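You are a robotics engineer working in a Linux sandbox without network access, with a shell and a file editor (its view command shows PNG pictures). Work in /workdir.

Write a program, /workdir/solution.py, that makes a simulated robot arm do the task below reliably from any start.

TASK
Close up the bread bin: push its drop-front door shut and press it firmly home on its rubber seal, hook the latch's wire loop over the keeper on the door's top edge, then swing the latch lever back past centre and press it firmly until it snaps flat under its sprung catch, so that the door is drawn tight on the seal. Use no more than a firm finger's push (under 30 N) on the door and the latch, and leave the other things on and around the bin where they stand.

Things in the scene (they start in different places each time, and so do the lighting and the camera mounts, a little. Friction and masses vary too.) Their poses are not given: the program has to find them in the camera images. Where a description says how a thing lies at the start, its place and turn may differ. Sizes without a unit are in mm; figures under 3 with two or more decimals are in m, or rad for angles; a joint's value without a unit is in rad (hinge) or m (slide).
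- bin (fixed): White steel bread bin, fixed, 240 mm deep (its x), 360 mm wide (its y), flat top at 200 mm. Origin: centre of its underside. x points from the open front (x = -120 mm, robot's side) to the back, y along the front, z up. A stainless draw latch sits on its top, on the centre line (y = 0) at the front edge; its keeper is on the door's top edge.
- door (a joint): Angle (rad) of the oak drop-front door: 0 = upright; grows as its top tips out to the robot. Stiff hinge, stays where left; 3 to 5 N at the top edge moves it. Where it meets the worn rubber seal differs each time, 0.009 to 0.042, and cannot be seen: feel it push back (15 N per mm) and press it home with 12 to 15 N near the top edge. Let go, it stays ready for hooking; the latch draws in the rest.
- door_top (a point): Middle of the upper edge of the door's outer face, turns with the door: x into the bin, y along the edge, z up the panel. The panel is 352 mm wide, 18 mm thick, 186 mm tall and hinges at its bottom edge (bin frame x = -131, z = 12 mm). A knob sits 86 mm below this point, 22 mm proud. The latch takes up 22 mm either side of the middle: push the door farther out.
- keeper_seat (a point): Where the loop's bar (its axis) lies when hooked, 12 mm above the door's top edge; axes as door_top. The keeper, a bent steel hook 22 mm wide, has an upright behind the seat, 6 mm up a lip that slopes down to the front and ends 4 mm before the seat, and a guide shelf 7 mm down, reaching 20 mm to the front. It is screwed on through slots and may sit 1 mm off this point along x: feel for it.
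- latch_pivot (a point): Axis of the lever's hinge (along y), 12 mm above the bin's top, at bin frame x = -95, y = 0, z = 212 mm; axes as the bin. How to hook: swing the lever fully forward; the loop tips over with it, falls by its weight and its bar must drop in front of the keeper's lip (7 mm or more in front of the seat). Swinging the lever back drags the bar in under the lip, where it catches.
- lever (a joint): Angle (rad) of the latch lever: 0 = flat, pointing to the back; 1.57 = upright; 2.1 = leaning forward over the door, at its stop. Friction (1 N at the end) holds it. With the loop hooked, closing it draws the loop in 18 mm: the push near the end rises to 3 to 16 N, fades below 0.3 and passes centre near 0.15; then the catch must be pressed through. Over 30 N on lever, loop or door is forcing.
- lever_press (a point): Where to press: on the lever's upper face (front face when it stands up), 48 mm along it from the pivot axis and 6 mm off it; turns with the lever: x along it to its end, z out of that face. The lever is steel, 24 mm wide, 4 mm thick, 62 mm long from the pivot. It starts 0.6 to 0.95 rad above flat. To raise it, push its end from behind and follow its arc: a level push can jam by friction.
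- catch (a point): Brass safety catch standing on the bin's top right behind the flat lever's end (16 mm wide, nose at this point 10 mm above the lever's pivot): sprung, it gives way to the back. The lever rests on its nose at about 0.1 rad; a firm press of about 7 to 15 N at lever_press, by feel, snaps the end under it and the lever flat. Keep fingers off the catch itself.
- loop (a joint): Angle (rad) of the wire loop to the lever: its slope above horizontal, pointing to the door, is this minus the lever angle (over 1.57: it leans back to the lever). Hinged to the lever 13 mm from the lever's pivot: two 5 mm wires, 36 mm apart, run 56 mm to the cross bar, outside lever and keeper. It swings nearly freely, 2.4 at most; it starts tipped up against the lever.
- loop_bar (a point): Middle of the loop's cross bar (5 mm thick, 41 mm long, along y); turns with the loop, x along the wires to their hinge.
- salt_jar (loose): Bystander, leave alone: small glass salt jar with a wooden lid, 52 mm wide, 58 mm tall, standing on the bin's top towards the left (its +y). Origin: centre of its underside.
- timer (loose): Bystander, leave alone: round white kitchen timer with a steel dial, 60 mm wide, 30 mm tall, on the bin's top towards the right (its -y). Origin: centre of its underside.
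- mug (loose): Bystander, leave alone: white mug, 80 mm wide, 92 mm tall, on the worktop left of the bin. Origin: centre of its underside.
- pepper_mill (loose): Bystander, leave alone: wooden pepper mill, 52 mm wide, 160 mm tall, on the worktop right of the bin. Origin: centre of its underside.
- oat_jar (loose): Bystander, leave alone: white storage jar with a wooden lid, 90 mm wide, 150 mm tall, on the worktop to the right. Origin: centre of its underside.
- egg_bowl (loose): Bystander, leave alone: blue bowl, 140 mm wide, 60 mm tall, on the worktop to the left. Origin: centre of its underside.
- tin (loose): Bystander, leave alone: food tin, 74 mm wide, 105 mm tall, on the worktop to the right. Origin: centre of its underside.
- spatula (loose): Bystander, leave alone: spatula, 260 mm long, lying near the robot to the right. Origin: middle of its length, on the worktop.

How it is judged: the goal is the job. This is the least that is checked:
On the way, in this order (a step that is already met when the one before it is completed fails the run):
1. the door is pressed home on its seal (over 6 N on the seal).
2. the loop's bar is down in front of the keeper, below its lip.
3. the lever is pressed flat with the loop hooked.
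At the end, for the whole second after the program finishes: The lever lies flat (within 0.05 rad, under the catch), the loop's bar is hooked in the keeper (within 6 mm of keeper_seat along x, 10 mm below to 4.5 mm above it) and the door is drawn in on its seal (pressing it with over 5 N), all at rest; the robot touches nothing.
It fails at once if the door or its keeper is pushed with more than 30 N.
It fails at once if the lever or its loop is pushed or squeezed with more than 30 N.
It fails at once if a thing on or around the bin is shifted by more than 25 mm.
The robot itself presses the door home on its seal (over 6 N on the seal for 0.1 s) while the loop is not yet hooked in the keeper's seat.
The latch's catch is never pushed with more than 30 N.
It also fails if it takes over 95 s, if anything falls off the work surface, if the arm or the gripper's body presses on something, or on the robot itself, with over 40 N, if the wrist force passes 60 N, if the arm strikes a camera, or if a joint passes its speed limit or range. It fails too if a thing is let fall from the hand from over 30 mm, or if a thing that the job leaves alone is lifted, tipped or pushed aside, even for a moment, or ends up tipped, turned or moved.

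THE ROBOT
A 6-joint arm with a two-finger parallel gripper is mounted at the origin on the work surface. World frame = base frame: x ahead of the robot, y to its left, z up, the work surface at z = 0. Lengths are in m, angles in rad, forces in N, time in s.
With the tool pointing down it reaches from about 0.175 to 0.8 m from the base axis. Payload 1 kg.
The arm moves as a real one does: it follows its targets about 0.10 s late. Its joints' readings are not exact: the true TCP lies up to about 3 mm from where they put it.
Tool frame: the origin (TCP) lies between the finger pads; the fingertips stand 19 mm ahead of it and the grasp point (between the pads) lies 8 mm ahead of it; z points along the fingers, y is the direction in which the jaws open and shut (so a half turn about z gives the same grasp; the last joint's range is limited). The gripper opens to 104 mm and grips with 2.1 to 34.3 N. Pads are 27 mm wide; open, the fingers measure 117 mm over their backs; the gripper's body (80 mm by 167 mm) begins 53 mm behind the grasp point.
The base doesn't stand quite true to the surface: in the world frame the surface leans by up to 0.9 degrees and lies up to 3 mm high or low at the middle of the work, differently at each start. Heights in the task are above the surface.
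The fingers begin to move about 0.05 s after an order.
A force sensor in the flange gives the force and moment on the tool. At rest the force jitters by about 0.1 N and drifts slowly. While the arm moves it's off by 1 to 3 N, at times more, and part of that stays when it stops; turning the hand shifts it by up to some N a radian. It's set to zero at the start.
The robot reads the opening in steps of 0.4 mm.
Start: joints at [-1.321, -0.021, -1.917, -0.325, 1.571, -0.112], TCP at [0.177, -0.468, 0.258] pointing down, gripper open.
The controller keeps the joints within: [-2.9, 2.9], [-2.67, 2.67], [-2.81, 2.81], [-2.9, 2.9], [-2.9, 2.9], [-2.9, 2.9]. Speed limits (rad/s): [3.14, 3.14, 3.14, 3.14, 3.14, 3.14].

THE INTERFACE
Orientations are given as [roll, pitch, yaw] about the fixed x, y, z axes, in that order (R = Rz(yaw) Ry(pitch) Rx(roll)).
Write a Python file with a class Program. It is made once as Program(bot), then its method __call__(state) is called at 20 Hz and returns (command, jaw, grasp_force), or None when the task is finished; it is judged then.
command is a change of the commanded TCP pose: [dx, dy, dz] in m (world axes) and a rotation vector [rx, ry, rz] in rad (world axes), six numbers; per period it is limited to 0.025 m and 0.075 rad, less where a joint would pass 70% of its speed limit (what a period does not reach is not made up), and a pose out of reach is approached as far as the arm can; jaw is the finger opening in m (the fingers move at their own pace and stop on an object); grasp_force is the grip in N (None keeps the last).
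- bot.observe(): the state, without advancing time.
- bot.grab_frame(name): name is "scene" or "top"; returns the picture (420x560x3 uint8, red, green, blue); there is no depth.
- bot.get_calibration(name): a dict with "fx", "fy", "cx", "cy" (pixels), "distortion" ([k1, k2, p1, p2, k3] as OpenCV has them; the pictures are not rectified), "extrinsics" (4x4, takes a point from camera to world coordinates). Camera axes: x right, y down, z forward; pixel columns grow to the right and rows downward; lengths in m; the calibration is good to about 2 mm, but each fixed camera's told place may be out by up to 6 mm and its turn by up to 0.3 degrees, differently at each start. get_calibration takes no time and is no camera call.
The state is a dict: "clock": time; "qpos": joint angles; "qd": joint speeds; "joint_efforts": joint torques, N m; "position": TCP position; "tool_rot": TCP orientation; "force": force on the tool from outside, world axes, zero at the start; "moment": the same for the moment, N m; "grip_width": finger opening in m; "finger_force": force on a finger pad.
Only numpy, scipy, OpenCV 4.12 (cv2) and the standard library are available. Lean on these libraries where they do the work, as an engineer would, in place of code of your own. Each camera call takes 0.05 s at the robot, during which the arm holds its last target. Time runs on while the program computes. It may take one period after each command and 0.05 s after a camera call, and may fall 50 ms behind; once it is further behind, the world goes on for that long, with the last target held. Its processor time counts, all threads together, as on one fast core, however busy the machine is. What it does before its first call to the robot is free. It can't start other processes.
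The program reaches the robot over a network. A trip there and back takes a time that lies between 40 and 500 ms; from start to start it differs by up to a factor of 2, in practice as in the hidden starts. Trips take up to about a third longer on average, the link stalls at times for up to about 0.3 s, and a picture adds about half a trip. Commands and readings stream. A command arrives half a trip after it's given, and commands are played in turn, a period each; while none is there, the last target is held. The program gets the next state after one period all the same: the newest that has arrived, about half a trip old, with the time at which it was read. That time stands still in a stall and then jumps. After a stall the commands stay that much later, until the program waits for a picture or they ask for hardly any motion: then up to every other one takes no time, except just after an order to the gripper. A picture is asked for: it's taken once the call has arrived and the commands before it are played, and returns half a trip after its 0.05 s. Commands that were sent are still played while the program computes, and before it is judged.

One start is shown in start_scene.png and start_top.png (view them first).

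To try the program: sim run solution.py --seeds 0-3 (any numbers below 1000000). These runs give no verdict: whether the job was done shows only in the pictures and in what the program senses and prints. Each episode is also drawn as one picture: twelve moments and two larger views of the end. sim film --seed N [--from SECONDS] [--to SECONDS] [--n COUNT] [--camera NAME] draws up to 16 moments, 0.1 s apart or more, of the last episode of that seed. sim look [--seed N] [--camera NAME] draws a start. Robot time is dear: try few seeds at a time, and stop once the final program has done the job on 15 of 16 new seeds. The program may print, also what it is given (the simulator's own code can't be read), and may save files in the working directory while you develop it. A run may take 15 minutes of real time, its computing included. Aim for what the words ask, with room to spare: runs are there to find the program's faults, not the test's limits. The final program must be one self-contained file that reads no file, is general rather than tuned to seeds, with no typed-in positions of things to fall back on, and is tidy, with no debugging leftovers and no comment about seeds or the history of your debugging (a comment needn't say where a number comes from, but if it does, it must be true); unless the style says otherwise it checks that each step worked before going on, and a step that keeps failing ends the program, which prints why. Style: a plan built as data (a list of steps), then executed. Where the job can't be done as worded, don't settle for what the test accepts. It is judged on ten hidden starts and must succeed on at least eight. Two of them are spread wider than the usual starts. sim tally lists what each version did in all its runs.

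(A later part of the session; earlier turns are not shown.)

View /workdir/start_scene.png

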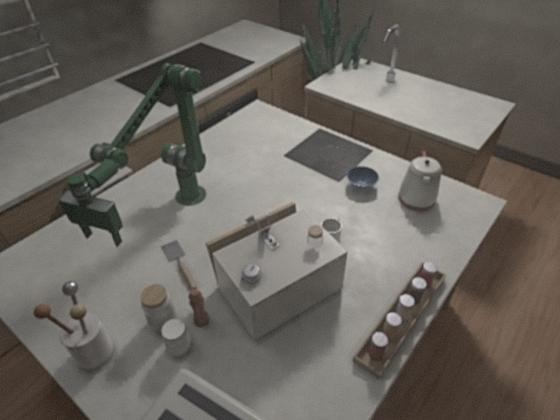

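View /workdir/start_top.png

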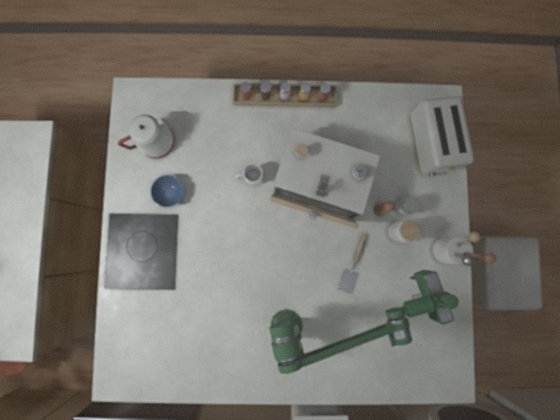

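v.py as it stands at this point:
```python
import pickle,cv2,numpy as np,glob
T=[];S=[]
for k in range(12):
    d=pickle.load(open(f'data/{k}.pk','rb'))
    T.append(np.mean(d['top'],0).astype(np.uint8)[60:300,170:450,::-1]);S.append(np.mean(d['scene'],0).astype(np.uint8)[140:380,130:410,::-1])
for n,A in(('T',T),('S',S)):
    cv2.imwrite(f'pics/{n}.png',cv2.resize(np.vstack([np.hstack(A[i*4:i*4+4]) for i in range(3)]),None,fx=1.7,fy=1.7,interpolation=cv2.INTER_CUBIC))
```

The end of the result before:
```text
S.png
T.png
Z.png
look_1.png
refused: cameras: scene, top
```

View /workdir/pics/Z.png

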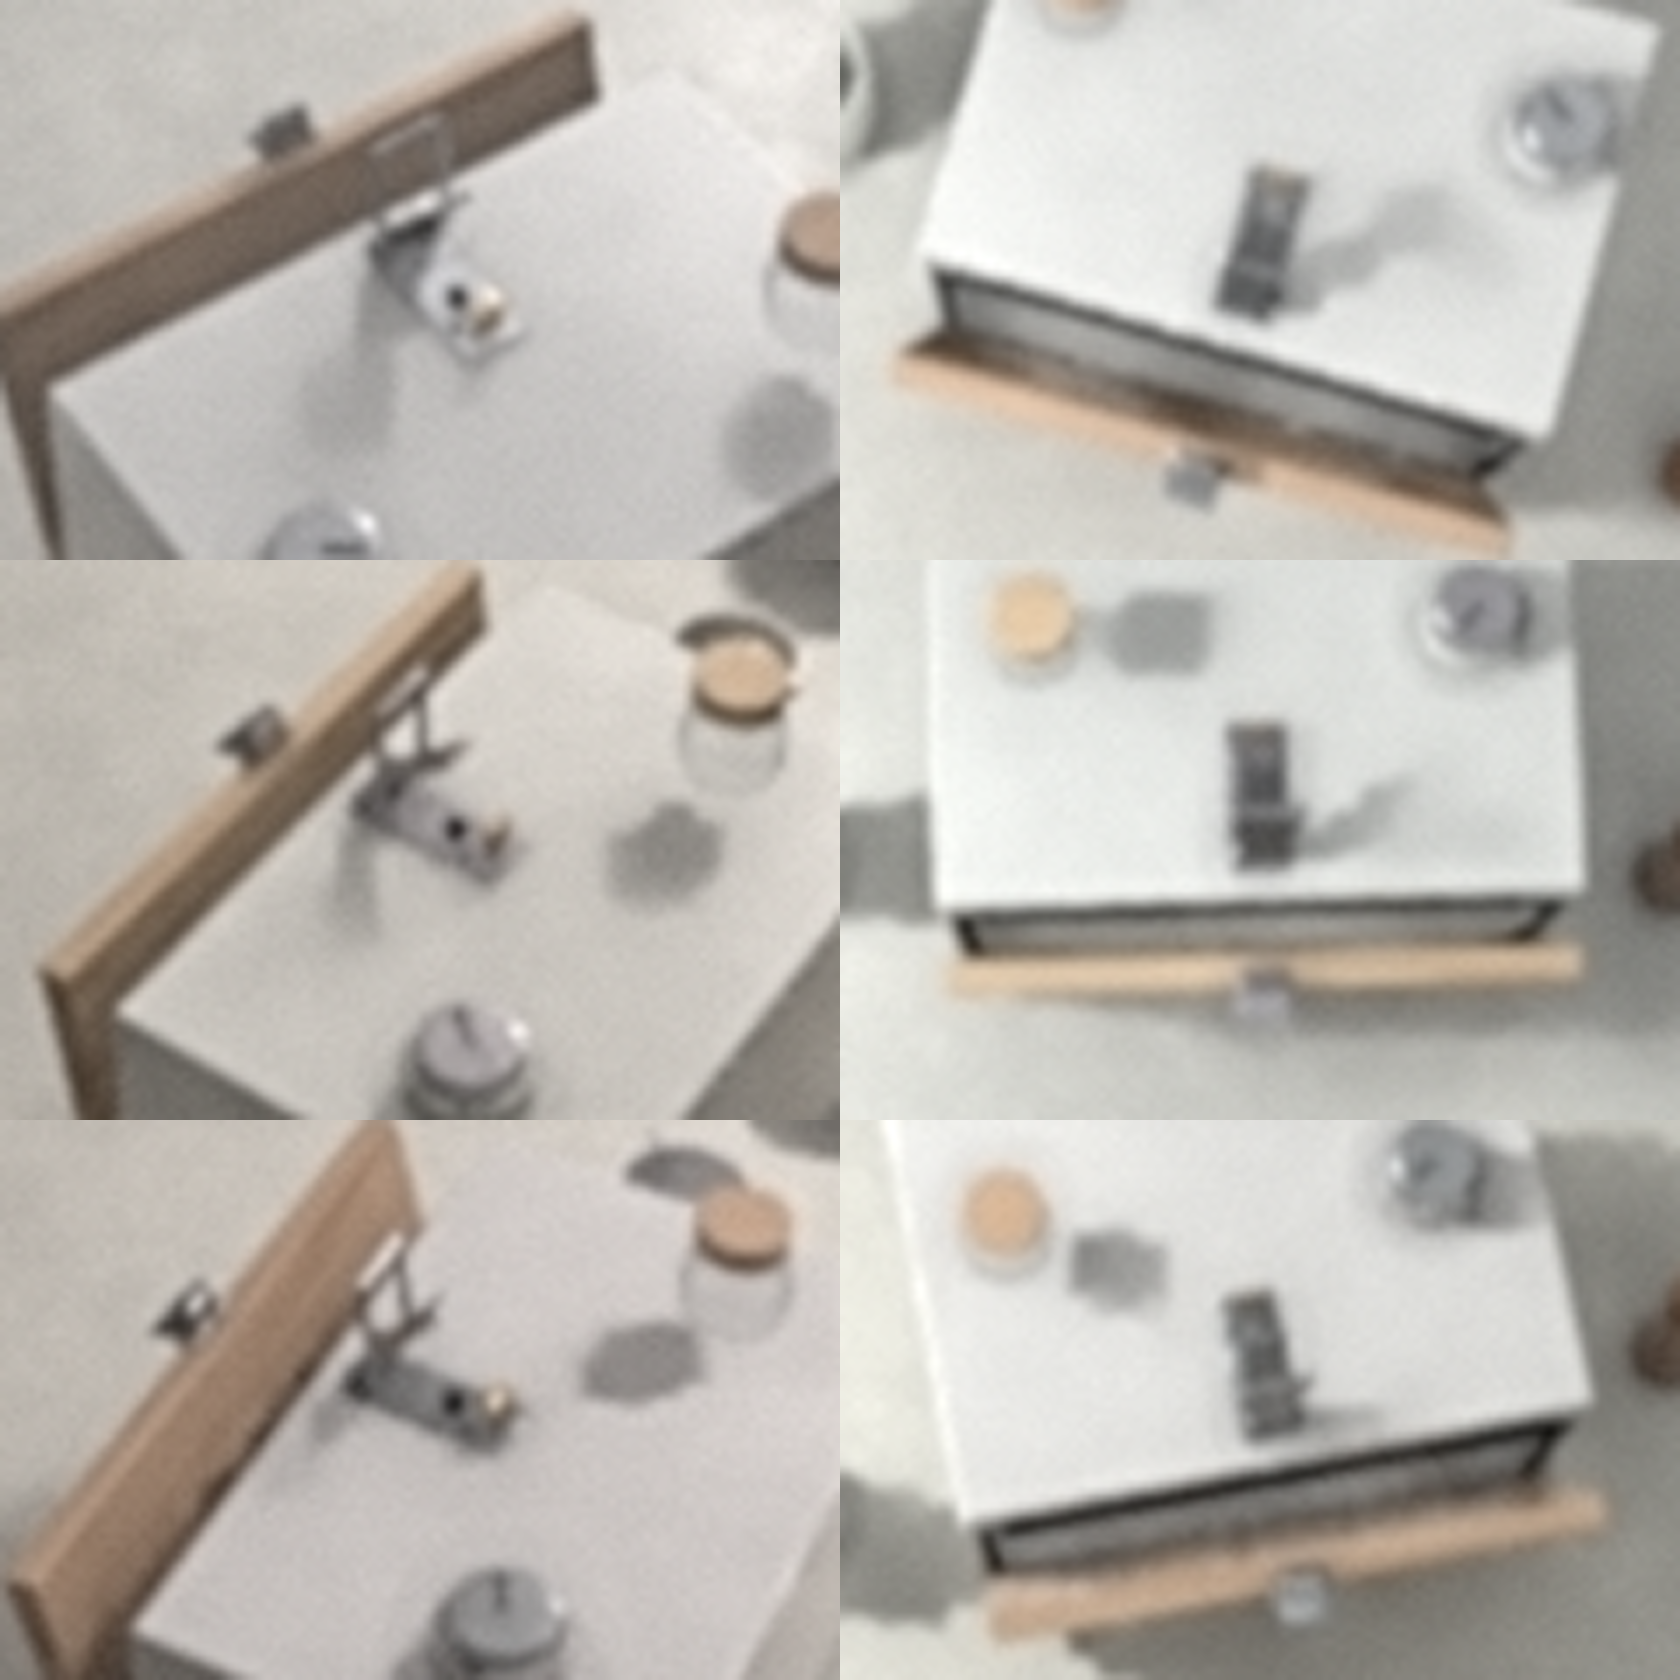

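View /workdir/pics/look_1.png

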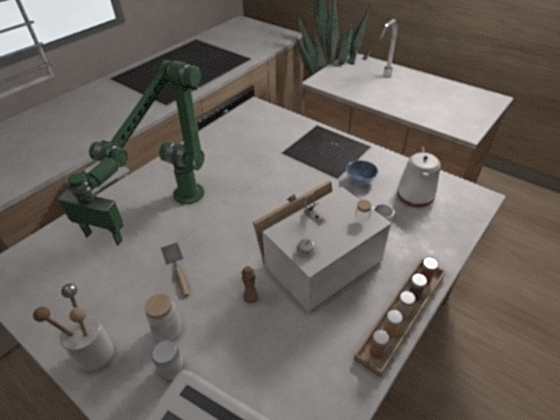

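```bash
cd /workdir; cat > vis.py <<'E'
import cv2
import numpy as np
from scipy.ndimage import map_coordinates
from scipy.optimize import least_squares
from scipy.spatial.transform import Rotation

# Sizes from the task, in the bin's frame (m): x to the back, y to the left, z up.
BIN_HALF_X, BIN_HALF_Y, BIN_TOP = 0.120, 0.180, 0.200
HINGE = np.array([-0.131, 0.0, 0.012])
DOOR_HALF_T, DOOR_HALF_Y, DOOR_H = 0.009, 0.176, 0.186


class Failed(Exception):
    """A step did not do its job."""


def yaw_matrix(yaw):
    return Rotation.from_euler("z", yaw).as_matrix()


def door_point(angle, x, y, z):
    """Bin-frame place of a door point given from the middle of the hinge (x in, z up the panel)."""
    c, s = np.cos(angle), np.sin(angle)
    return HINGE + [c * x - s * z, y, s * x + c * z]


class View:
    """One camera's picture (a mean of several frames) with its calibration."""

    def __init__(self, frames, cal):
        rgb = np.mean(frames, axis=0).astype(np.float32)
        soft = cv2.GaussianBlur(rgb, (0, 0), 0.6)
        self.grey = np.log(soft.mean(axis=2) + 20.0)
        warmth = (soft[..., 0] - soft[..., 2]) / (soft.sum(axis=2) + 30.0)
        h, w = warmth.shape
        self.oak = warmth - np.median(warmth[h // 3:2 * h // 3, w // 3:2 * w // 3])
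        self.cal = cal
        self.pose = np.asarray(cal["extrinsics"], float)
        self.eye = self.pose[:3, 3]

    def project(self, points):
        p = (np.asarray(points) - self.eye) @ self.pose[:3, :3]
        x, y = p[..., 0] / p[..., 2], p[..., 1] / p[..., 2]
        k1, k2, p1, p2, k3 = self.cal["distortion"]
        r2 = x * x + y * y
        radial = 1 + r2 * (k1 + r2 * (k2 + r2 * k3))
        u = x * radial + 2 * p1 * x * y + p2 * (r2 + 2 * x * x)
        v = y * radial + p1 * (r2 + 2 * y * y) + 2 * p2 * x * y
        return np.stack([self.cal["fx"] * u + self.cal["cx"], self.cal["fy"] * v + self.cal["cy"]], -1)

    @staticmethod
    def sample(image, pixels):
        return map_coordinates(image, [pixels[..., 1], pixels[..., 0]], order=1, mode="nearest")


def door_candidates(top, count=6):
    """Places (x, y, yaw) of door-sized oak strips in the top picture, best first."""
    cell, height = 0.004, 0.188
    along = np.arange(-0.6, 0.6, cell)
    u, v = np.meshgrid(along, along, indexing="ij")
    centre = np.array([0.45, 0.0, height])
    half = int(round(DOOR_HALF_Y / cell))
    found = []
    for yaw in np.radians(np.arange(-50, 51, 2.0)):
        grid = np.stack([u, v, 0 * u], -1) @ yaw_matrix(yaw).T + centre
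        px = top.project(grid).astype(np.float32)
        oak = np.clip(cv2.remap(top.oak, px, None, cv2.INTER_LINEAR), 0, 0.08)
        strip = cv2.blur(oak, (2 * half + 1, 3))
        ends = cv2.blur(oak, (5, 3))
        score = (strip - np.roll(strip, 5, 0)
                 - 0.1 * (np.roll(ends, half + 4, 1) + np.roll(ends, -half - 4, 1)))
        for _ in range(3):
            i, j = np.unravel_index(score.argmax(), score.shape)
            found.append((score[i, j], grid[i, j, 0], grid[i, j, 1], yaw))
            score[max(i - 10, 0):i + 11, max(j - 40, 0):j + 41] = -1
    best = []
    for _, x, y, yaw in sorted(found, reverse=True):
        if all(np.hypot(x - b[0], y - b[1]) > 0.04 for b in best):
            best.append((x, y, yaw))
    return best[:count]


def model_edges(name, door):
    """Edges that a camera sees well: (start, end, outward direction, channel, sign), bin frame.

    sign is that of the channel's change going outward; 0 if the lighting decides it."""
    X, Y, Z = BIN_HALF_X, BIN_HALF_Y, BIN_TOP
    T, W, H = DOOR_HALF_T, DOOR_HALF_Y, DOOR_H
    edges = [((-X, y0, Z), (-X, y1, Z), (-1, 0, 0), "grey", -1)
             for y0, y1 in ((-0.16, -0.10), (-0.10, -0.04), (0.07, 0.12), (0.12, 0.16))]
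    for a, b in ((-0.9, 0.0), (0.0, 0.9)):
        edges += [((a * X, -Y, Z), (b * X, -Y, Z), (0, -1, 0), "grey", 0),
                  ((a * X, Y, Z), (b * X, Y, Z), (0, 1, 0), "grey", 0),
                  ((X, a * Y, Z), (X, b * Y, Z), (1, 0, 0), "grey", 0)]
    for y0, y1 in ((-0.16, -0.10), (-0.10, -0.04), (0.04, 0.10), (0.10, 0.16)):
        edges.append((door_point(door, -T, y0, H), door_point(door, -T, y1, H), (-1, 0, 0), "oak", -1))
    for side in (-1, 1):
        edges.append((door_point(door, -0.6 * T, side * W, H), door_point(door, 0.6 * T, side * W, H),
                      (0, side, 0), "oak", -1))
    if name == "scene":
        edges.append((door_point(door, -T, -W, 0.3 * H), door_point(door, -T, -W, 0.9 * H),
                      (-1, 0, 0), "oak", -1))
    return edges


def edge_pixels(view, name, params):
    """Pixels along every model edge, and the unit normal of each edge in the picture."""
    x, y, z, yaw, door = params[:5]
    edges = model_edges(name, door)
    start, end, out = (np.array([e[k] for e in edges], float) for k in range(3))
    points = start[:, None] + np.linspace(0, 1, 15)[:, None] * (end - start)[:, None]
    rot = yaw_matrix(yaw)
    world = points @ rot.T + [x, y, z]
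    pixels = view.project(world)
    tangent = pixels[:, -1] - pixels[:, 0]
    normal = tangent[:, ::-1] * [1, -1] / np.linalg.norm(tangent, axis=1, keepdims=True)
    outward = view.project(world[:, 7] + 0.005 * out @ rot.T) - pixels[:, 7]
    normal *= np.sign(np.sum(normal * outward, axis=1, keepdims=True))
    return edges, pixels, normal


def edge_responses(view, name, params, shift, offsets):
    """Contrast across each model edge (rows) at each offset in pixels along its normal."""
    edges, pixels, normal = edge_pixels(view, name, params)
    probe = pixels[:, None] + shift + offsets[None, :, None, None] * normal[:, None, None]
    step = 0.7 * normal[:, None, None]
    rows = []
    for k, (*_, channel, sign) in enumerate(edges):
        image, scale = (view.grey, 0.15) if channel == "grey" else (view.oak, 0.03)
        change = np.median(view.sample(image, probe[k] + step[k]) - view.sample(image, probe[k] - step[k]), axis=1)
        rows.append((change * sign if sign else np.abs(change)) / scale)
    return np.array(rows), pixels[:, 7] + shift, normal


def refine(views, params, reaches=(5, 3, 2, 1.5)):
    """Fit (x, y, z, yaw, door) and a pixel shift for each camera's mounting error to the edges."""
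    p = np.concatenate([params, np.zeros(2 * len(views))])
    for reach in reaches:
        offsets = np.arange(-reach, reach + 0.01, 0.1)
        seen = []
        for k, (name, view) in enumerate(views.items()):
            response, middle, normal = edge_responses(view, name, p, p[5 + 2 * k:7 + 2 * k], offsets)
            best = (response * np.exp(-0.3 * (offsets / reach) ** 4)).argmax(axis=1)
            weight = np.clip(response.max(axis=1), 0, 1)
            seen.append((middle + offsets[best, None] * normal, normal, weight))

        def residuals(q):
            parts = [q[5:] / 1.2, [q[2] / 0.004]]
            for k, (name, view) in enumerate(views.items()):
                target, normal, weight = seen[k]
                middle = edge_pixels(view, name, q)[1][:, 7] + q[5 + 2 * k:7 + 2 * k]
                miss = np.sum((middle - target) * normal, axis=1) / 0.4
                parts.append(np.sqrt(weight) * np.sign(miss) * np.sqrt(np.log1p(miss ** 2)))
            return np.concatenate(parts)

        p = least_squares(residuals, p, x_scale=[.003, .003, .003, .02, .02] + [1] * (len(p) - 5), max_nfev=12).x
    quality = np.mean([np.clip(edge_responses(view, name, p, p[5 + 2 * k:7 + 2 * k], np.zeros(1))[0], 0, 1).mean()
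                       for k, (name, view) in enumerate(views.items())])
    return p, quality


def find_bin(views):
    """The bin's (x, y, z, yaw) and the door's angle, and how well that fits the pictures (0 to 1)."""
    top = views["top"]
    guesses = []
    for x, y, yaw in door_candidates(top):
        tries = []
        for door in np.arange(0.05, 0.85, 0.025):
            edge = door_point(door, 0, 0, DOOR_H)
            ray = np.array([x, y, 0.188]) - top.eye
            origin = top.eye + ray * (edge[2] - top.eye[2]) / ray[2] - yaw_matrix(yaw) @ edge
            params = np.array([*origin, yaw, door])
            score = sum(np.clip(edge_responses(view, name, params, 0, np.linspace(-reach, reach, 5))[0].max(axis=1), 0, 1).sum()
                        for (name, view), reach in zip(views.items(), (1.0, 3.0)))
            tries.append((score, params))
        guesses.append(max(tries, key=lambda t: t[0]))
    guesses.sort(key=lambda t: -t[0])
    return max((refine(views, params) for _, params in guesses[:2]), key=lambda fit: fit[1])
E
cat > tv.py <<'E'
import pickle,time,sys,os
from vis import *
np.set_printoptions(precision=3,suppress=True,linewidth=200)
O=[]
for k in range(12):
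    d=pickle.load(open(f'data/{k}.pk','rb'))
    t=time.process_time()
    views={n:View(d[n],d[n+'_cal']) for n in('top','scene')}
    p,q=find_bin(views)
    print(k,p,round(q,2),round(time.process_time()-t,2))
    r=[]
    for i,(n,v) in enumerate(views.items()):
        e,px,nn=edge_pixels(v,n,p); px=px+p[5+2*i:7+2*i]
        c=px.reshape(-1,2).mean(0).astype(int)-[80,65]
        im=cv2.resize(np.mean(d[n],0).astype(np.uint8)[c[1]:c[1]+130,c[0]:c[0]+160,::-1],None,fx=3,fy=3,interpolation=cv2.INTER_CUBIC)
        for l in px:
            for a in l[::2]: cv2.circle(im,tuple(np.round((a-c+.5)*3-.5).astype(int)),0,(0,0,255),-1)
        r.append(im)
    O.append(np.hstack(r))
cv2.imwrite('pics/F.png',np.vstack([np.hstack(O[i:i+2]) for i in range(0,12,2)]))
E
OMP_NUM_THREADS=1 python3 tv.py
```

View /workdir/pics/F.png

```text
0 [ 0.664  0.049 -0.004  0.266  0.207 -1.33   0.767  0.056  1.326] 0.6 0.92
1 [ 1.172  0.532 -0.    -0.008  0.183  0.008  0.203  0.163  0.085] 0.22 0.92
Traceback (most recent call last):
  File "/workdir/tv.py", line 15, in <module>
    im=cv2.resize(np.mean(d[n],0).astype(np.uint8)[c[1]:c[1]+130,c[0]:c[0]+160,::-1],None,fx=3,fy=3,interpolation=cv2.INTER_CUBIC)
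cv2.error: OpenCV(4.12.0) /io/opencv/modules/imgproc/src/resize.cpp:4208: error: (-215:Assertion failed) !ssize.empty() in function 'resize'
```

```text
The path /workdir/pics/F.png does not exist. Please provide a valid path.
```

```bash
cd /workdir; python3 - <<'E'
s=open('vis.py').read()
s=s.replace("""        score = (strip - np.roll(strip, 5, 0)
                 - 0.1 * (np.roll(ends, half + 4, 1) + np.roll(ends, -half - 4, 1)))""","""        beside = np.max([np.roll(strip, n, 0) for n in (5, -15, -30)], axis=0)   # worktop, bin's top
        beyond = np.roll(ends, half + 4, 1) + np.roll(ends, -half - 4, 1)
        score = strip - beside - 0.1 * beyond""")
open('vis.py','w').write(s)
E
sed -i 's/^    r=\[\]/    r=[];print("    ",np.array(door_candidates(views["top"]))[:3].ravel())/' tv.py
OMP_NUM_THREADS=1 python3 tv.py
```

View /workdir/pics/F.png

```text
0 [ 0.664  0.049 -0.004  0.266  0.207 -1.33   0.767  0.056  1.326] 0.6 0.99
     [-0.304  0.378  0.314  0.994  0.432  0.     0.497  0.009  0.279]
1 [ 1.172  0.532 -0.    -0.008  0.183  0.008  0.203  0.163  0.085] 0.22 1.11
     [-0.291 -0.408 -0.279  1.01   0.561 -0.035 -0.299 -0.362 -0.314]
Traceback (most recent call last):
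  File "/workdir/tv.py", line 15, in <module>
    im=cv2.resize(np.mean(d[n],0).astype(np.uint8)[c[1]:c[1]+130,c[0]:c[0]+160,::-1],None,fx=3,fy=3,interpolation=cv2.INTER_CUBIC)
cv2.error: OpenCV(4.12.0) /io/opencv/modules/imgproc/src/resize.cpp:4208: error: (-215:Assertion failed) !ssize.empty() in function 'resize'
```

```text
The path /workdir/pics/F.png does not exist. Please provide a valid path.
```

```bash
cd /workdir; python3 - <<'E'
s=open('vis.py').read()
s=s.replace("""        for _ in range(3):
""","""        reach = np.hypot(grid[..., 0], grid[..., 1])
        score[(reach < 0.2) | (reach > 0.8) | (grid[..., 0] < 0.15) | (u < -0.45) | (u > 0.45)] = -1
        for _ in range(3):
""")
open('vis.py','w').write(s)
E
OMP_NUM_THREADS=1 python3 tv.py
```

View /workdir/pics/F.png

```text
0 [ 0.664  0.049 -0.004  0.266  0.207 -1.33   0.767  0.056  1.326] 0.6 1.0
     [ 0.497  0.009  0.279  0.447  0.193  0.244  0.561 -0.167  0.384]
1 [ 0.694 -0.093  0.004 -0.29   0.269 -0.341 -0.494 -0.665 -1.451] 0.74 1.09
     [ 0.525 -0.042 -0.279  0.498 -0.229  0.07   0.482 -0.162 -0.454]
2 [ 0.685  0.034  0.003 -0.237  0.226 -0.24  -0.444 -0.334 -0.709] 0.83 1.04
     [ 0.519  0.078 -0.244  0.557  0.235 -0.209  0.485 -0.085 -0.209]
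3 [ 0.682 -0.028  0.001 -0.25   0.231  0.162 -0.061 -0.207 -0.831] 0.74 1.01
     [ 0.515  0.013 -0.244  0.473 -0.106 -0.419  0.564  0.194 -0.314]
4 [ 0.678 -0.016 -0.     0.059  0.142  0.611 -0.107  0.527  0.642] 0.7 1.22
     [ 0.519 -0.03   0.035  0.514  0.16   0.     0.541 -0.216  0.175]
5 [ 0.675  0.135 -0.001 -0.133  0.162 -0.448  0.612  0.201 -0.183] 0.65 1.09
     [ 0.516  0.156 -0.14   0.548  0.347 -0.209  0.496 -0.027 -0.07 ]
6 [ 0.661 -0.054  0.001 -0.068  0.3    0.26   0.606  0.35  -0.018] 0.7 1.0
     [ 0.475 -0.042 -0.07   0.488  0.138 -0.07   0.553 -0.295  0.663]
7 [ 0.619  0.175  0.004 -0.159  0.174 -0.206  0.294  0.222 -0.72 ] 0.79 1.0
     [ 0.458  0.206 -0.175  0.429  0.044 -0.175  0.481  0.367 -0.14 ]
8 [ 0.635  0.104 -0.004  0.173  0.28  -0.191  1.237  0.829  1.14 ] 0.68 1.16
     [ 0.449  0.073  0.175  0.29  -0.393  0.559  0.315 -0.429  0.593]
9 [ 0.716 -0.019  0.001  0.164  0.267  0.404 -1.029 -0.083  0.129] 0.63 0.97
     [ 0.545 -0.052  0.175  0.516  0.136  0.105  0.579 -0.236  0.244]
10 [ 0.691 -0.077  0.    -0.21   0.221  0.291  1.177  0.616 -0.117] 0.74 0.94
     [ 0.519 -0.043 -0.209  0.564  0.138 -0.279  0.484 -0.204 -0.209]
11 [ 0.632  0.096 -0.002 -0.277  0.155 -0.744  0.454 -0.104  0.497] 0.76 1.08
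     [ 0.474  0.143 -0.279  0.533  0.323 -0.349  0.423 -0.016 -0.349]
```

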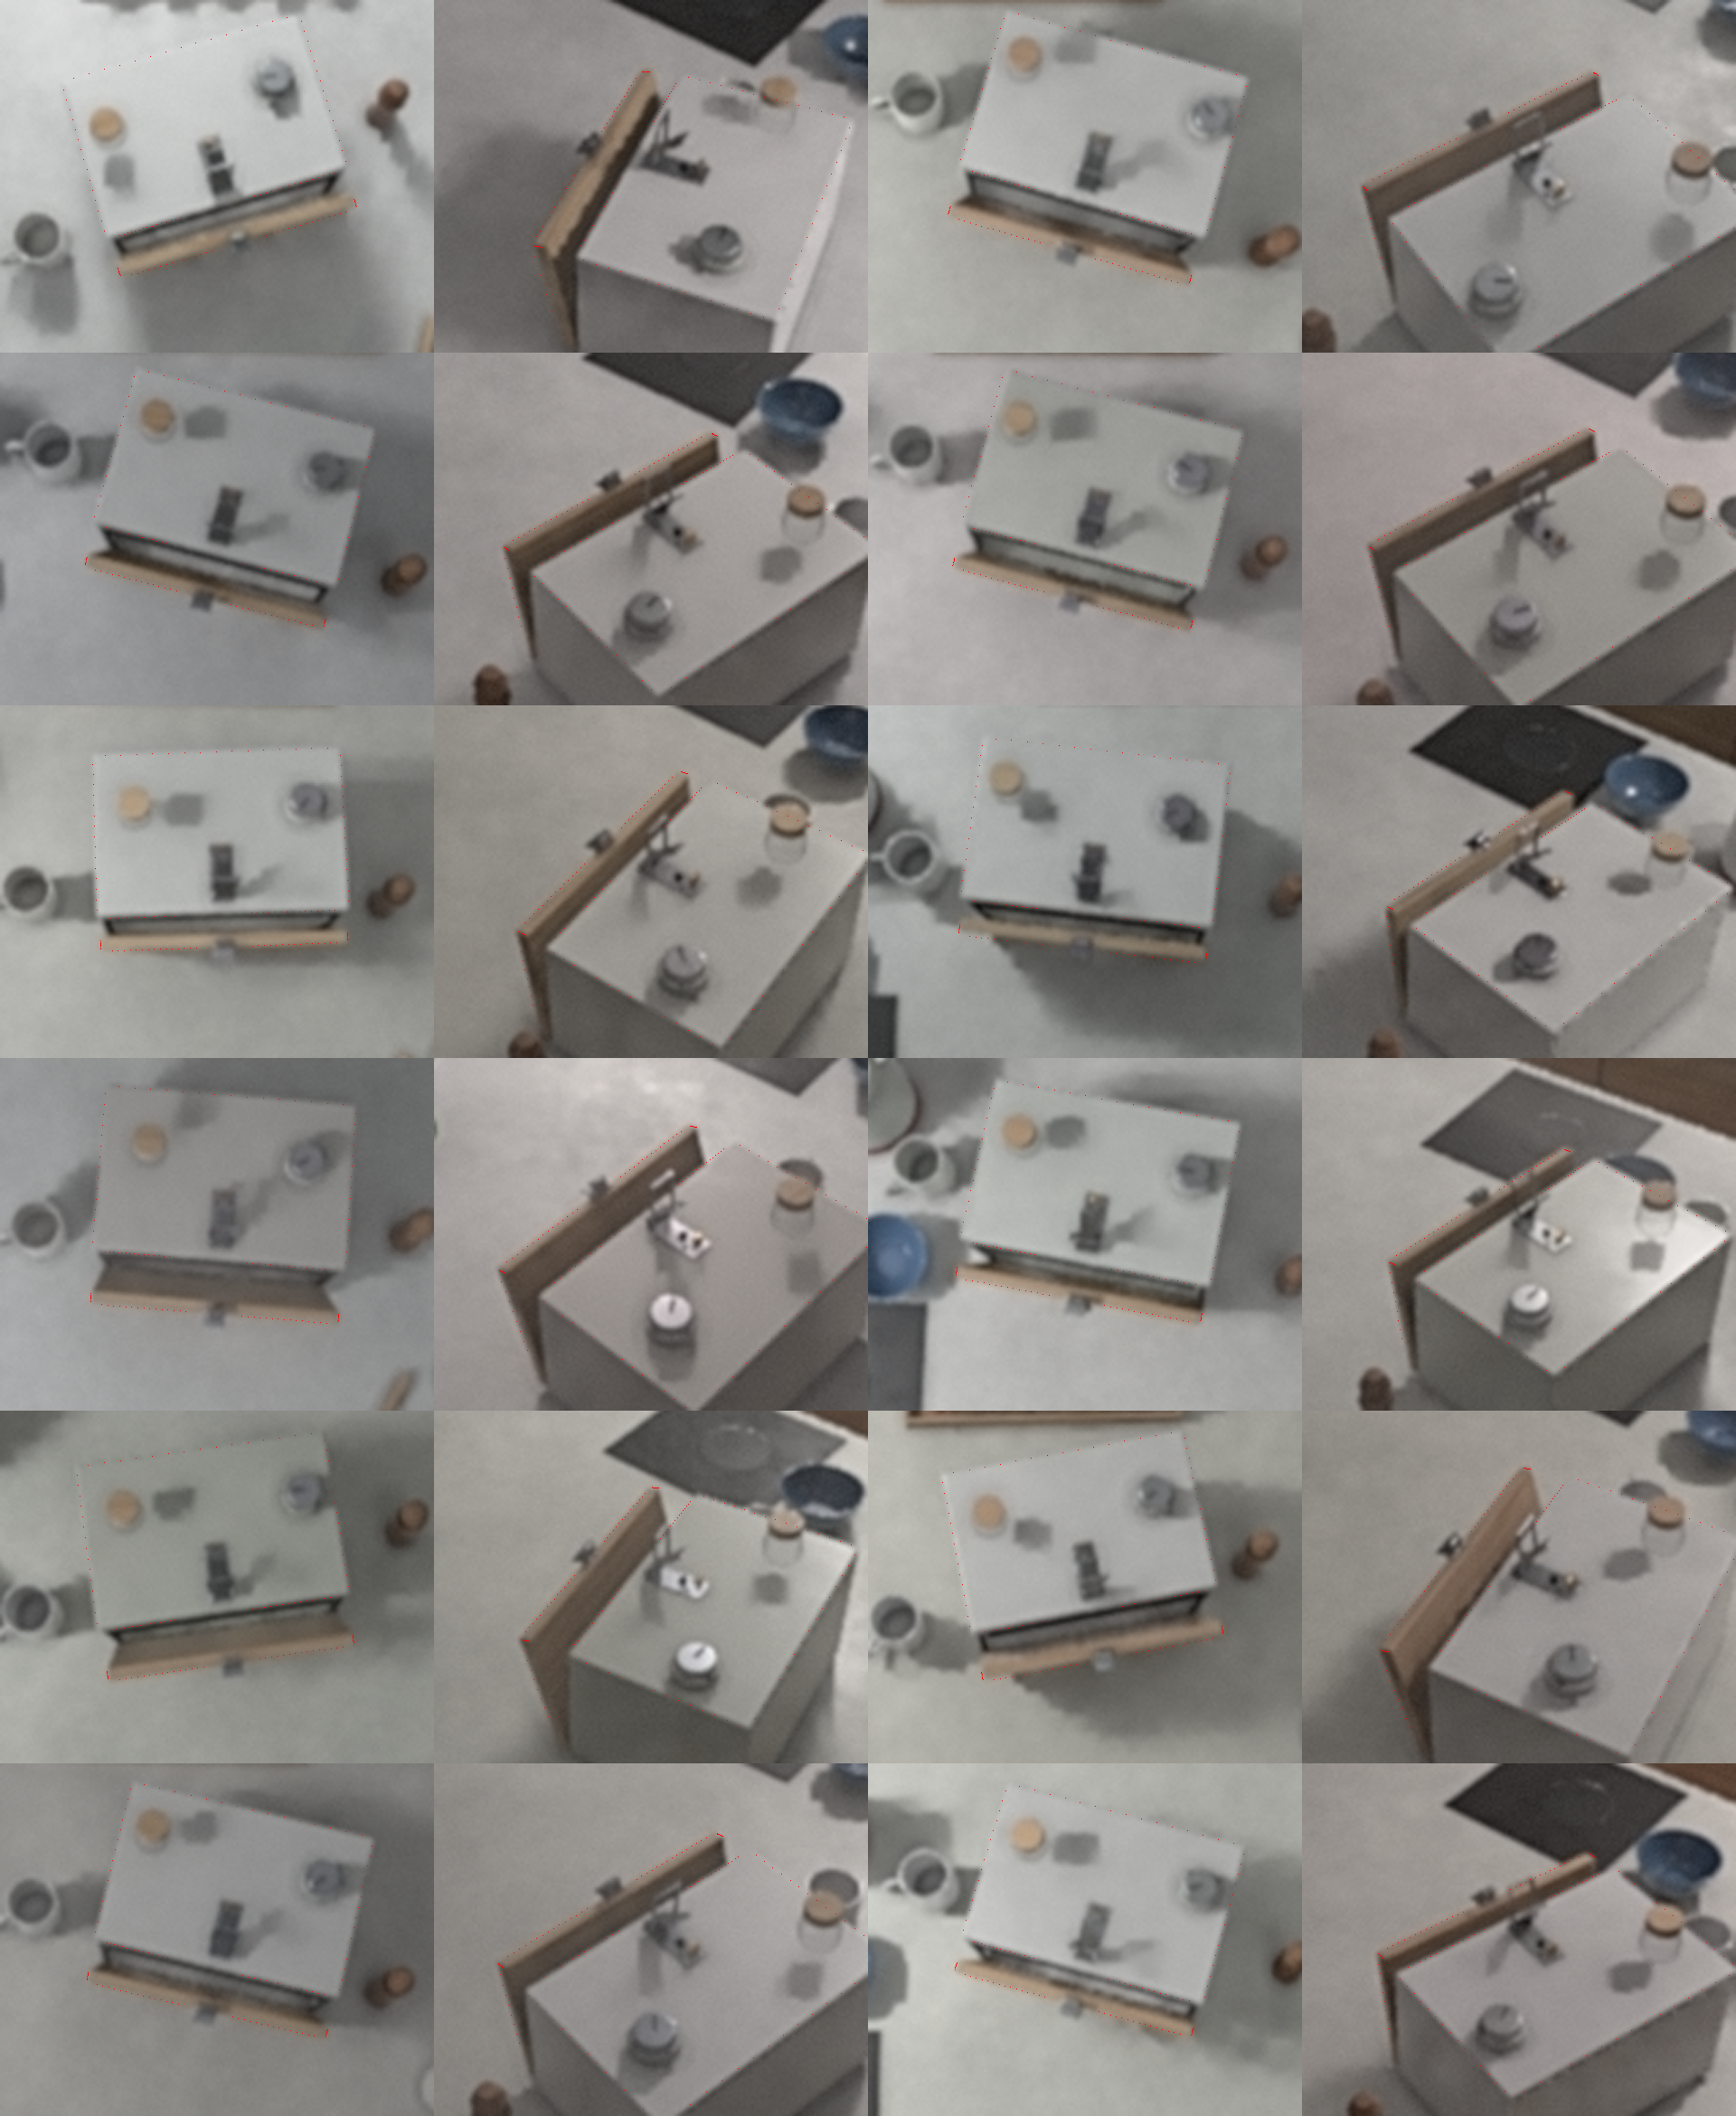

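```bash
cd /workdir; cat > mot.py <<'E'


PIVOT = np.array([-0.095, 0.0, 0.212])
TIP, HALF_FINGER = 0.019, 0.0065
DT = 0.05
X, Y, Z = np.eye(3)


def lever_point(angle, along, off):
    c, s = np.cos(angle), np.sin(angle)
    return PIVOT + [along * c - off * s, 0.0, along * s + off * c]


def raising_tip(angle):
    if angle < np.pi / 2:
        edge = lever_point(angle, 0.062, 0.002) - 0.010 * Z
    else:
        edge = lever_point(angle, 0.052, 0.002)
    return edge + HALF_FINGER * X


def closing_tip(angle):
    if angle > np.pi / 2:
        edge = lever_point(angle, 0.062, 0.006) - 0.013 * Z
    else:
        edge = lever_point(angle, 0.049, 0.006)
    return edge - HALF_FINGER * X


def door_tip(angle):
    return door_point(angle, -DOOR_HALF_T, -0.09, DOOR_H) - 0.014 * Z - HALF_FINGER * X


class Program:
    def __init__(self, bot):
        self.bot = bot
        self.run = self.main()
        self.tag = ''

    def __call__(self, state):
        self.state = state
        c = next(self.run, None)
        return None if c is None else (c, 0.0, 20.0)

    @property
    def tip(self):
        s = self.state
        p = s["position"] + Rotation.from_euler("xyz", s["tool_rot"]).apply(TIP * Z)
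        return (p - self.origin) @ self.axes

    @property
    def force(self):
        return self.state["force"] @ self.axes - self.bias

    def send(self, d, rot=np.zeros(3)):
        self.target = self.target + d
        yield np.concatenate([self.axes @ d, rot])

    def hold(self, t):
        for _ in range(round(t / DT)):
            yield np.zeros(6)

    def tare(self):
        yield from self.hold(0.3)
        f = []
        for _ in range(4):
            yield np.zeros(6)
            f.append(self.force)
        self.bias = self.bias + np.mean(f, 0)

    def move(self, goal, speed=0.15, turn=np.zeros(3)):
        d = np.array(goal) - self.target
        n = max(int(1.5 * np.linalg.norm(d) / speed / DT), int(1.5*np.linalg.norm(turn)/0.04), 6)
        u = np.linspace(0, 1, n + 1)
        for k in np.diff(u * u * (3 - 2 * u)):
            yield from self.send(k * d, k * turn)

    def follow(self, pts, speed, stop):
        pts = np.array([self.target, *pts])
        s = np.r_[0, np.cumsum(np.linalg.norm(np.diff(pts, axis=0), axis=1))]
        for a in np.arange(speed * DT, s[-1] + speed * DT, speed * DT):
            if stop():
                return True
            yield from self.send(np.array([np.interp(a, s, pts[:, k]) for k in range(3)]) - self.target)
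        return False

    def align(self):
        yield from self.hold(0.5)
        goal = self.target
        print('align', self.tag, (goal - self.tip) * 1000)
        self.target = self.tip
        yield from self.move(goal)

    def main(self):
        views = {n: View([self.bot.grab_frame(n) for _ in range(3)], self.bot.get_calibration(n)) for n in ("top", "scene")}
        p, q = find_bin(views)
        print(p, q)
        self.origin, self.axes, door = p[:3].copy(), yaw_matrix(p[3]), p[4]
        self.bias = np.zeros(3)
        self.target = self.tip
        big = lambda f: (lambda: np.linalg.norm(self.force) > f)
        self.tag = 'travel'
        yield from self.move(self.target + 0.10 * Z, 0.25)
        want = Rotation.from_euler("xyz", [np.pi, 0, p[3] - np.pi / 2])
        turn = (want * Rotation.from_euler("xyz", self.state["tool_rot"]).inv()).as_rotvec()
        yield from self.move([-0.10, -0.09, 0.33], 0.3, turn)
        yield from self.move([-0.10, -0.09, 0.215])
        yield from self.align()
        print('rot', (want * Rotation.from_euler("xyz", self.state["tool_rot"]).inv()).as_rotvec())
        yield from self.tare()
        self.tag = 'top'
        yield from self.follow([[-0.10, -0.09, 0.185]], 0.006, big(8))
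        yield from self.hold(0.6)
        dz = self.tip[2] - 0.2
        print('top', self.tip, self.force)
        self.origin[2] += dz; self.target = self.target - dz * Z
        self.tag = 'travel'
        yield from self.move([-0.10, -0.09, 0.225])
        a = door_tip(door + 0.1)
        yield from self.move([a[0], a[1], 0.225])
        yield from self.move(a, 0.1)
        yield from self.align()
        yield from self.tare()
        self.tag = 'door'
        yield from self.follow([door_tip(t) for t in np.linspace(door + .1, 0.09, 20)], 0.03, big(12))
        yield from self.follow([door_tip(t) for t in np.linspace(0.09, -0.08, 20)], 0.005, big(14))
        yield from self.hold(0.6)
        print('door', self.tip, self.force)
        dx = self.tip[0] - door_tip(0.022)[0]
        print('dx', dx)
        self.tag = 'dooroff'
        yield from self.follow([self.target - 0.012 * X], 0.01, lambda: False)
        self.origin += dx * self.axes[:, 0]; self.target = self.target - dx * X
        self.tag = 'travel'
        yield from self.move([self.target[0], -0.09, 0.30])
        a = raising_tip(0.6) + 0.010 * X
        yield from self.move([a[0], -0.09, 0.30])
        yield from self.move([a[0], 0, 0.30])
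        yield from self.align()
        yield from self.tare()
        self.tag = 'descend'
        yield from self.follow([a], 0.03, big(6))
        yield from self.tare()
        self.tag = 'raise'
        yield from self.follow([raising_tip(t) for t in np.linspace(0.6, 1.9, 40)], 0.025, big(12))
        yield from self.follow([raising_tip(t) for t in np.linspace(1.9, 2.35, 20)], 0.006, big(7))
        yield from self.hold(0.5)
        print('stop', self.tip, raising_tip(2.1), self.force)
        self.tag = 'travel'
        yield from self.move(self.target + [0.006, 0, 0.004])
        yield from self.move([self.target[0], 0, 0.285])
        a = closing_tip(2.1) - 0.012 * X
        yield from self.move([a[0], 0, 0.285])
        yield from self.move(a, 0.08)
        yield from self.align()
        yield from self.tare()
        self.tag = 'close'
        yield from self.follow([closing_tip(t) for t in np.linspace(2.1, 0.25, 40)], 0.015, big(22))
        self.tag = 'snap'
        yield from self.follow([closing_tip(0.15), closing_tip(0) - 0.012 * Z], 0.004, big(19))
        yield from self.hold(0.5)
        print('flat', self.tip, closing_tip(0), self.force)
        self.tag = 'off'
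        yield from self.follow([self.target + 0.015 * Z], 0.01, lambda: False)
        yield from self.move(self.target + 0.08 * Z)
E
cat > wrap.py <<'E'


_Base = Program
class Program(_Base):
    def __call__(self, state):
        import pickle
        if not hasattr(self, '_log'): self._log = []
        r = _Base.__call__(self, state)
        if hasattr(self, 'origin'):
            self._log.append((self.tag, state['clock'], self.target.copy(), self.tip, self.force, state['moment'] @ self.axes, state['tool_rot'], state['grip_width'], state['qpos']))
        if r is None:
            n = '%d_%d' % (self.bot.get_calibration('top')['extrinsics'][0][3] * 1e4, self.bot.get_calibration('top')['extrinsics'][1][3] * 1e4)
            pickle.dump(self._log, open(f'/workdir/logs/{n}.pk', 'wb')); print('LOG', n)
        return r
E
cat > show.py <<'E'
import pickle,sys,numpy as np
np.set_printoptions(precision=1,suppress=True,linewidth=200,floatmode='fixed')
L=pickle.load(open(f'logs/{sys.argv[1]}.pk','rb'))
for i,l in enumerate(L):
    if any(l[0].startswith(t) for t in sys.argv[3:]) and i%int(sys.argv[2])==0: print(l[0][:10],'%.2f'%l[1],l[2]*1e3,l[3]*1e3,l[4])
E
mkdir -p logs; cat vis.py mot.py wrap.py > exp.py; time sim run exp.py --seeds 0
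```

```text
seed 0: ran (55.06 s, 0.74 s of it while the program computed)
  peaks (forces smoothed over 0.04 s; joint_speed as a share of its limit): {'wrist_N': 22.49, 'joint_speed': 0.33}
  printed:
    [ 0.69417253 -0.09313893  0.00380002 -0.29027272  0.26935955 -0.34681774
     -0.55304663 -0.73661683 -1.37434794] 0.73616433
    align travel [-0.10044569  2.61467593 -3.64346027]
    rot [ 0.00478481 -0.00300425  0.0027119 ]
    top [-0.09895778 -0.09020158  0.19510327] [-6.13372887 -0.12314043  8.39007497]
    align travel [-0.03402194  0.25041377  0.03903518]
    door [-0.14890856 -0.08995868  0.18348933] [-17.963467    -0.43196404   7.01358593]
    dx 0.0016809272758885607
    align travel [ 0.1596715  -0.18200165  0.20594178]
    stop [-0.11650729 -0.00032409  0.25624131] [-0.11647842  0.          0.25587719] [ 9.35734214  1.03125087 -1.0118664 ]
    align travel [-0.10135603  0.02766981 -0.23241517]
    flat [-0.0508933   0.00032245  0.21787012] [-0.0525  0.      0.218 ] [-13.46798881  -1.6955377   16.34955371]
    LOG 3217_285
seed 0 drawn, picture: /workdir/pics/film_13_0.png
1 run

real	1m2.329s
user	0m0.029s
sys	0m0.004s
```

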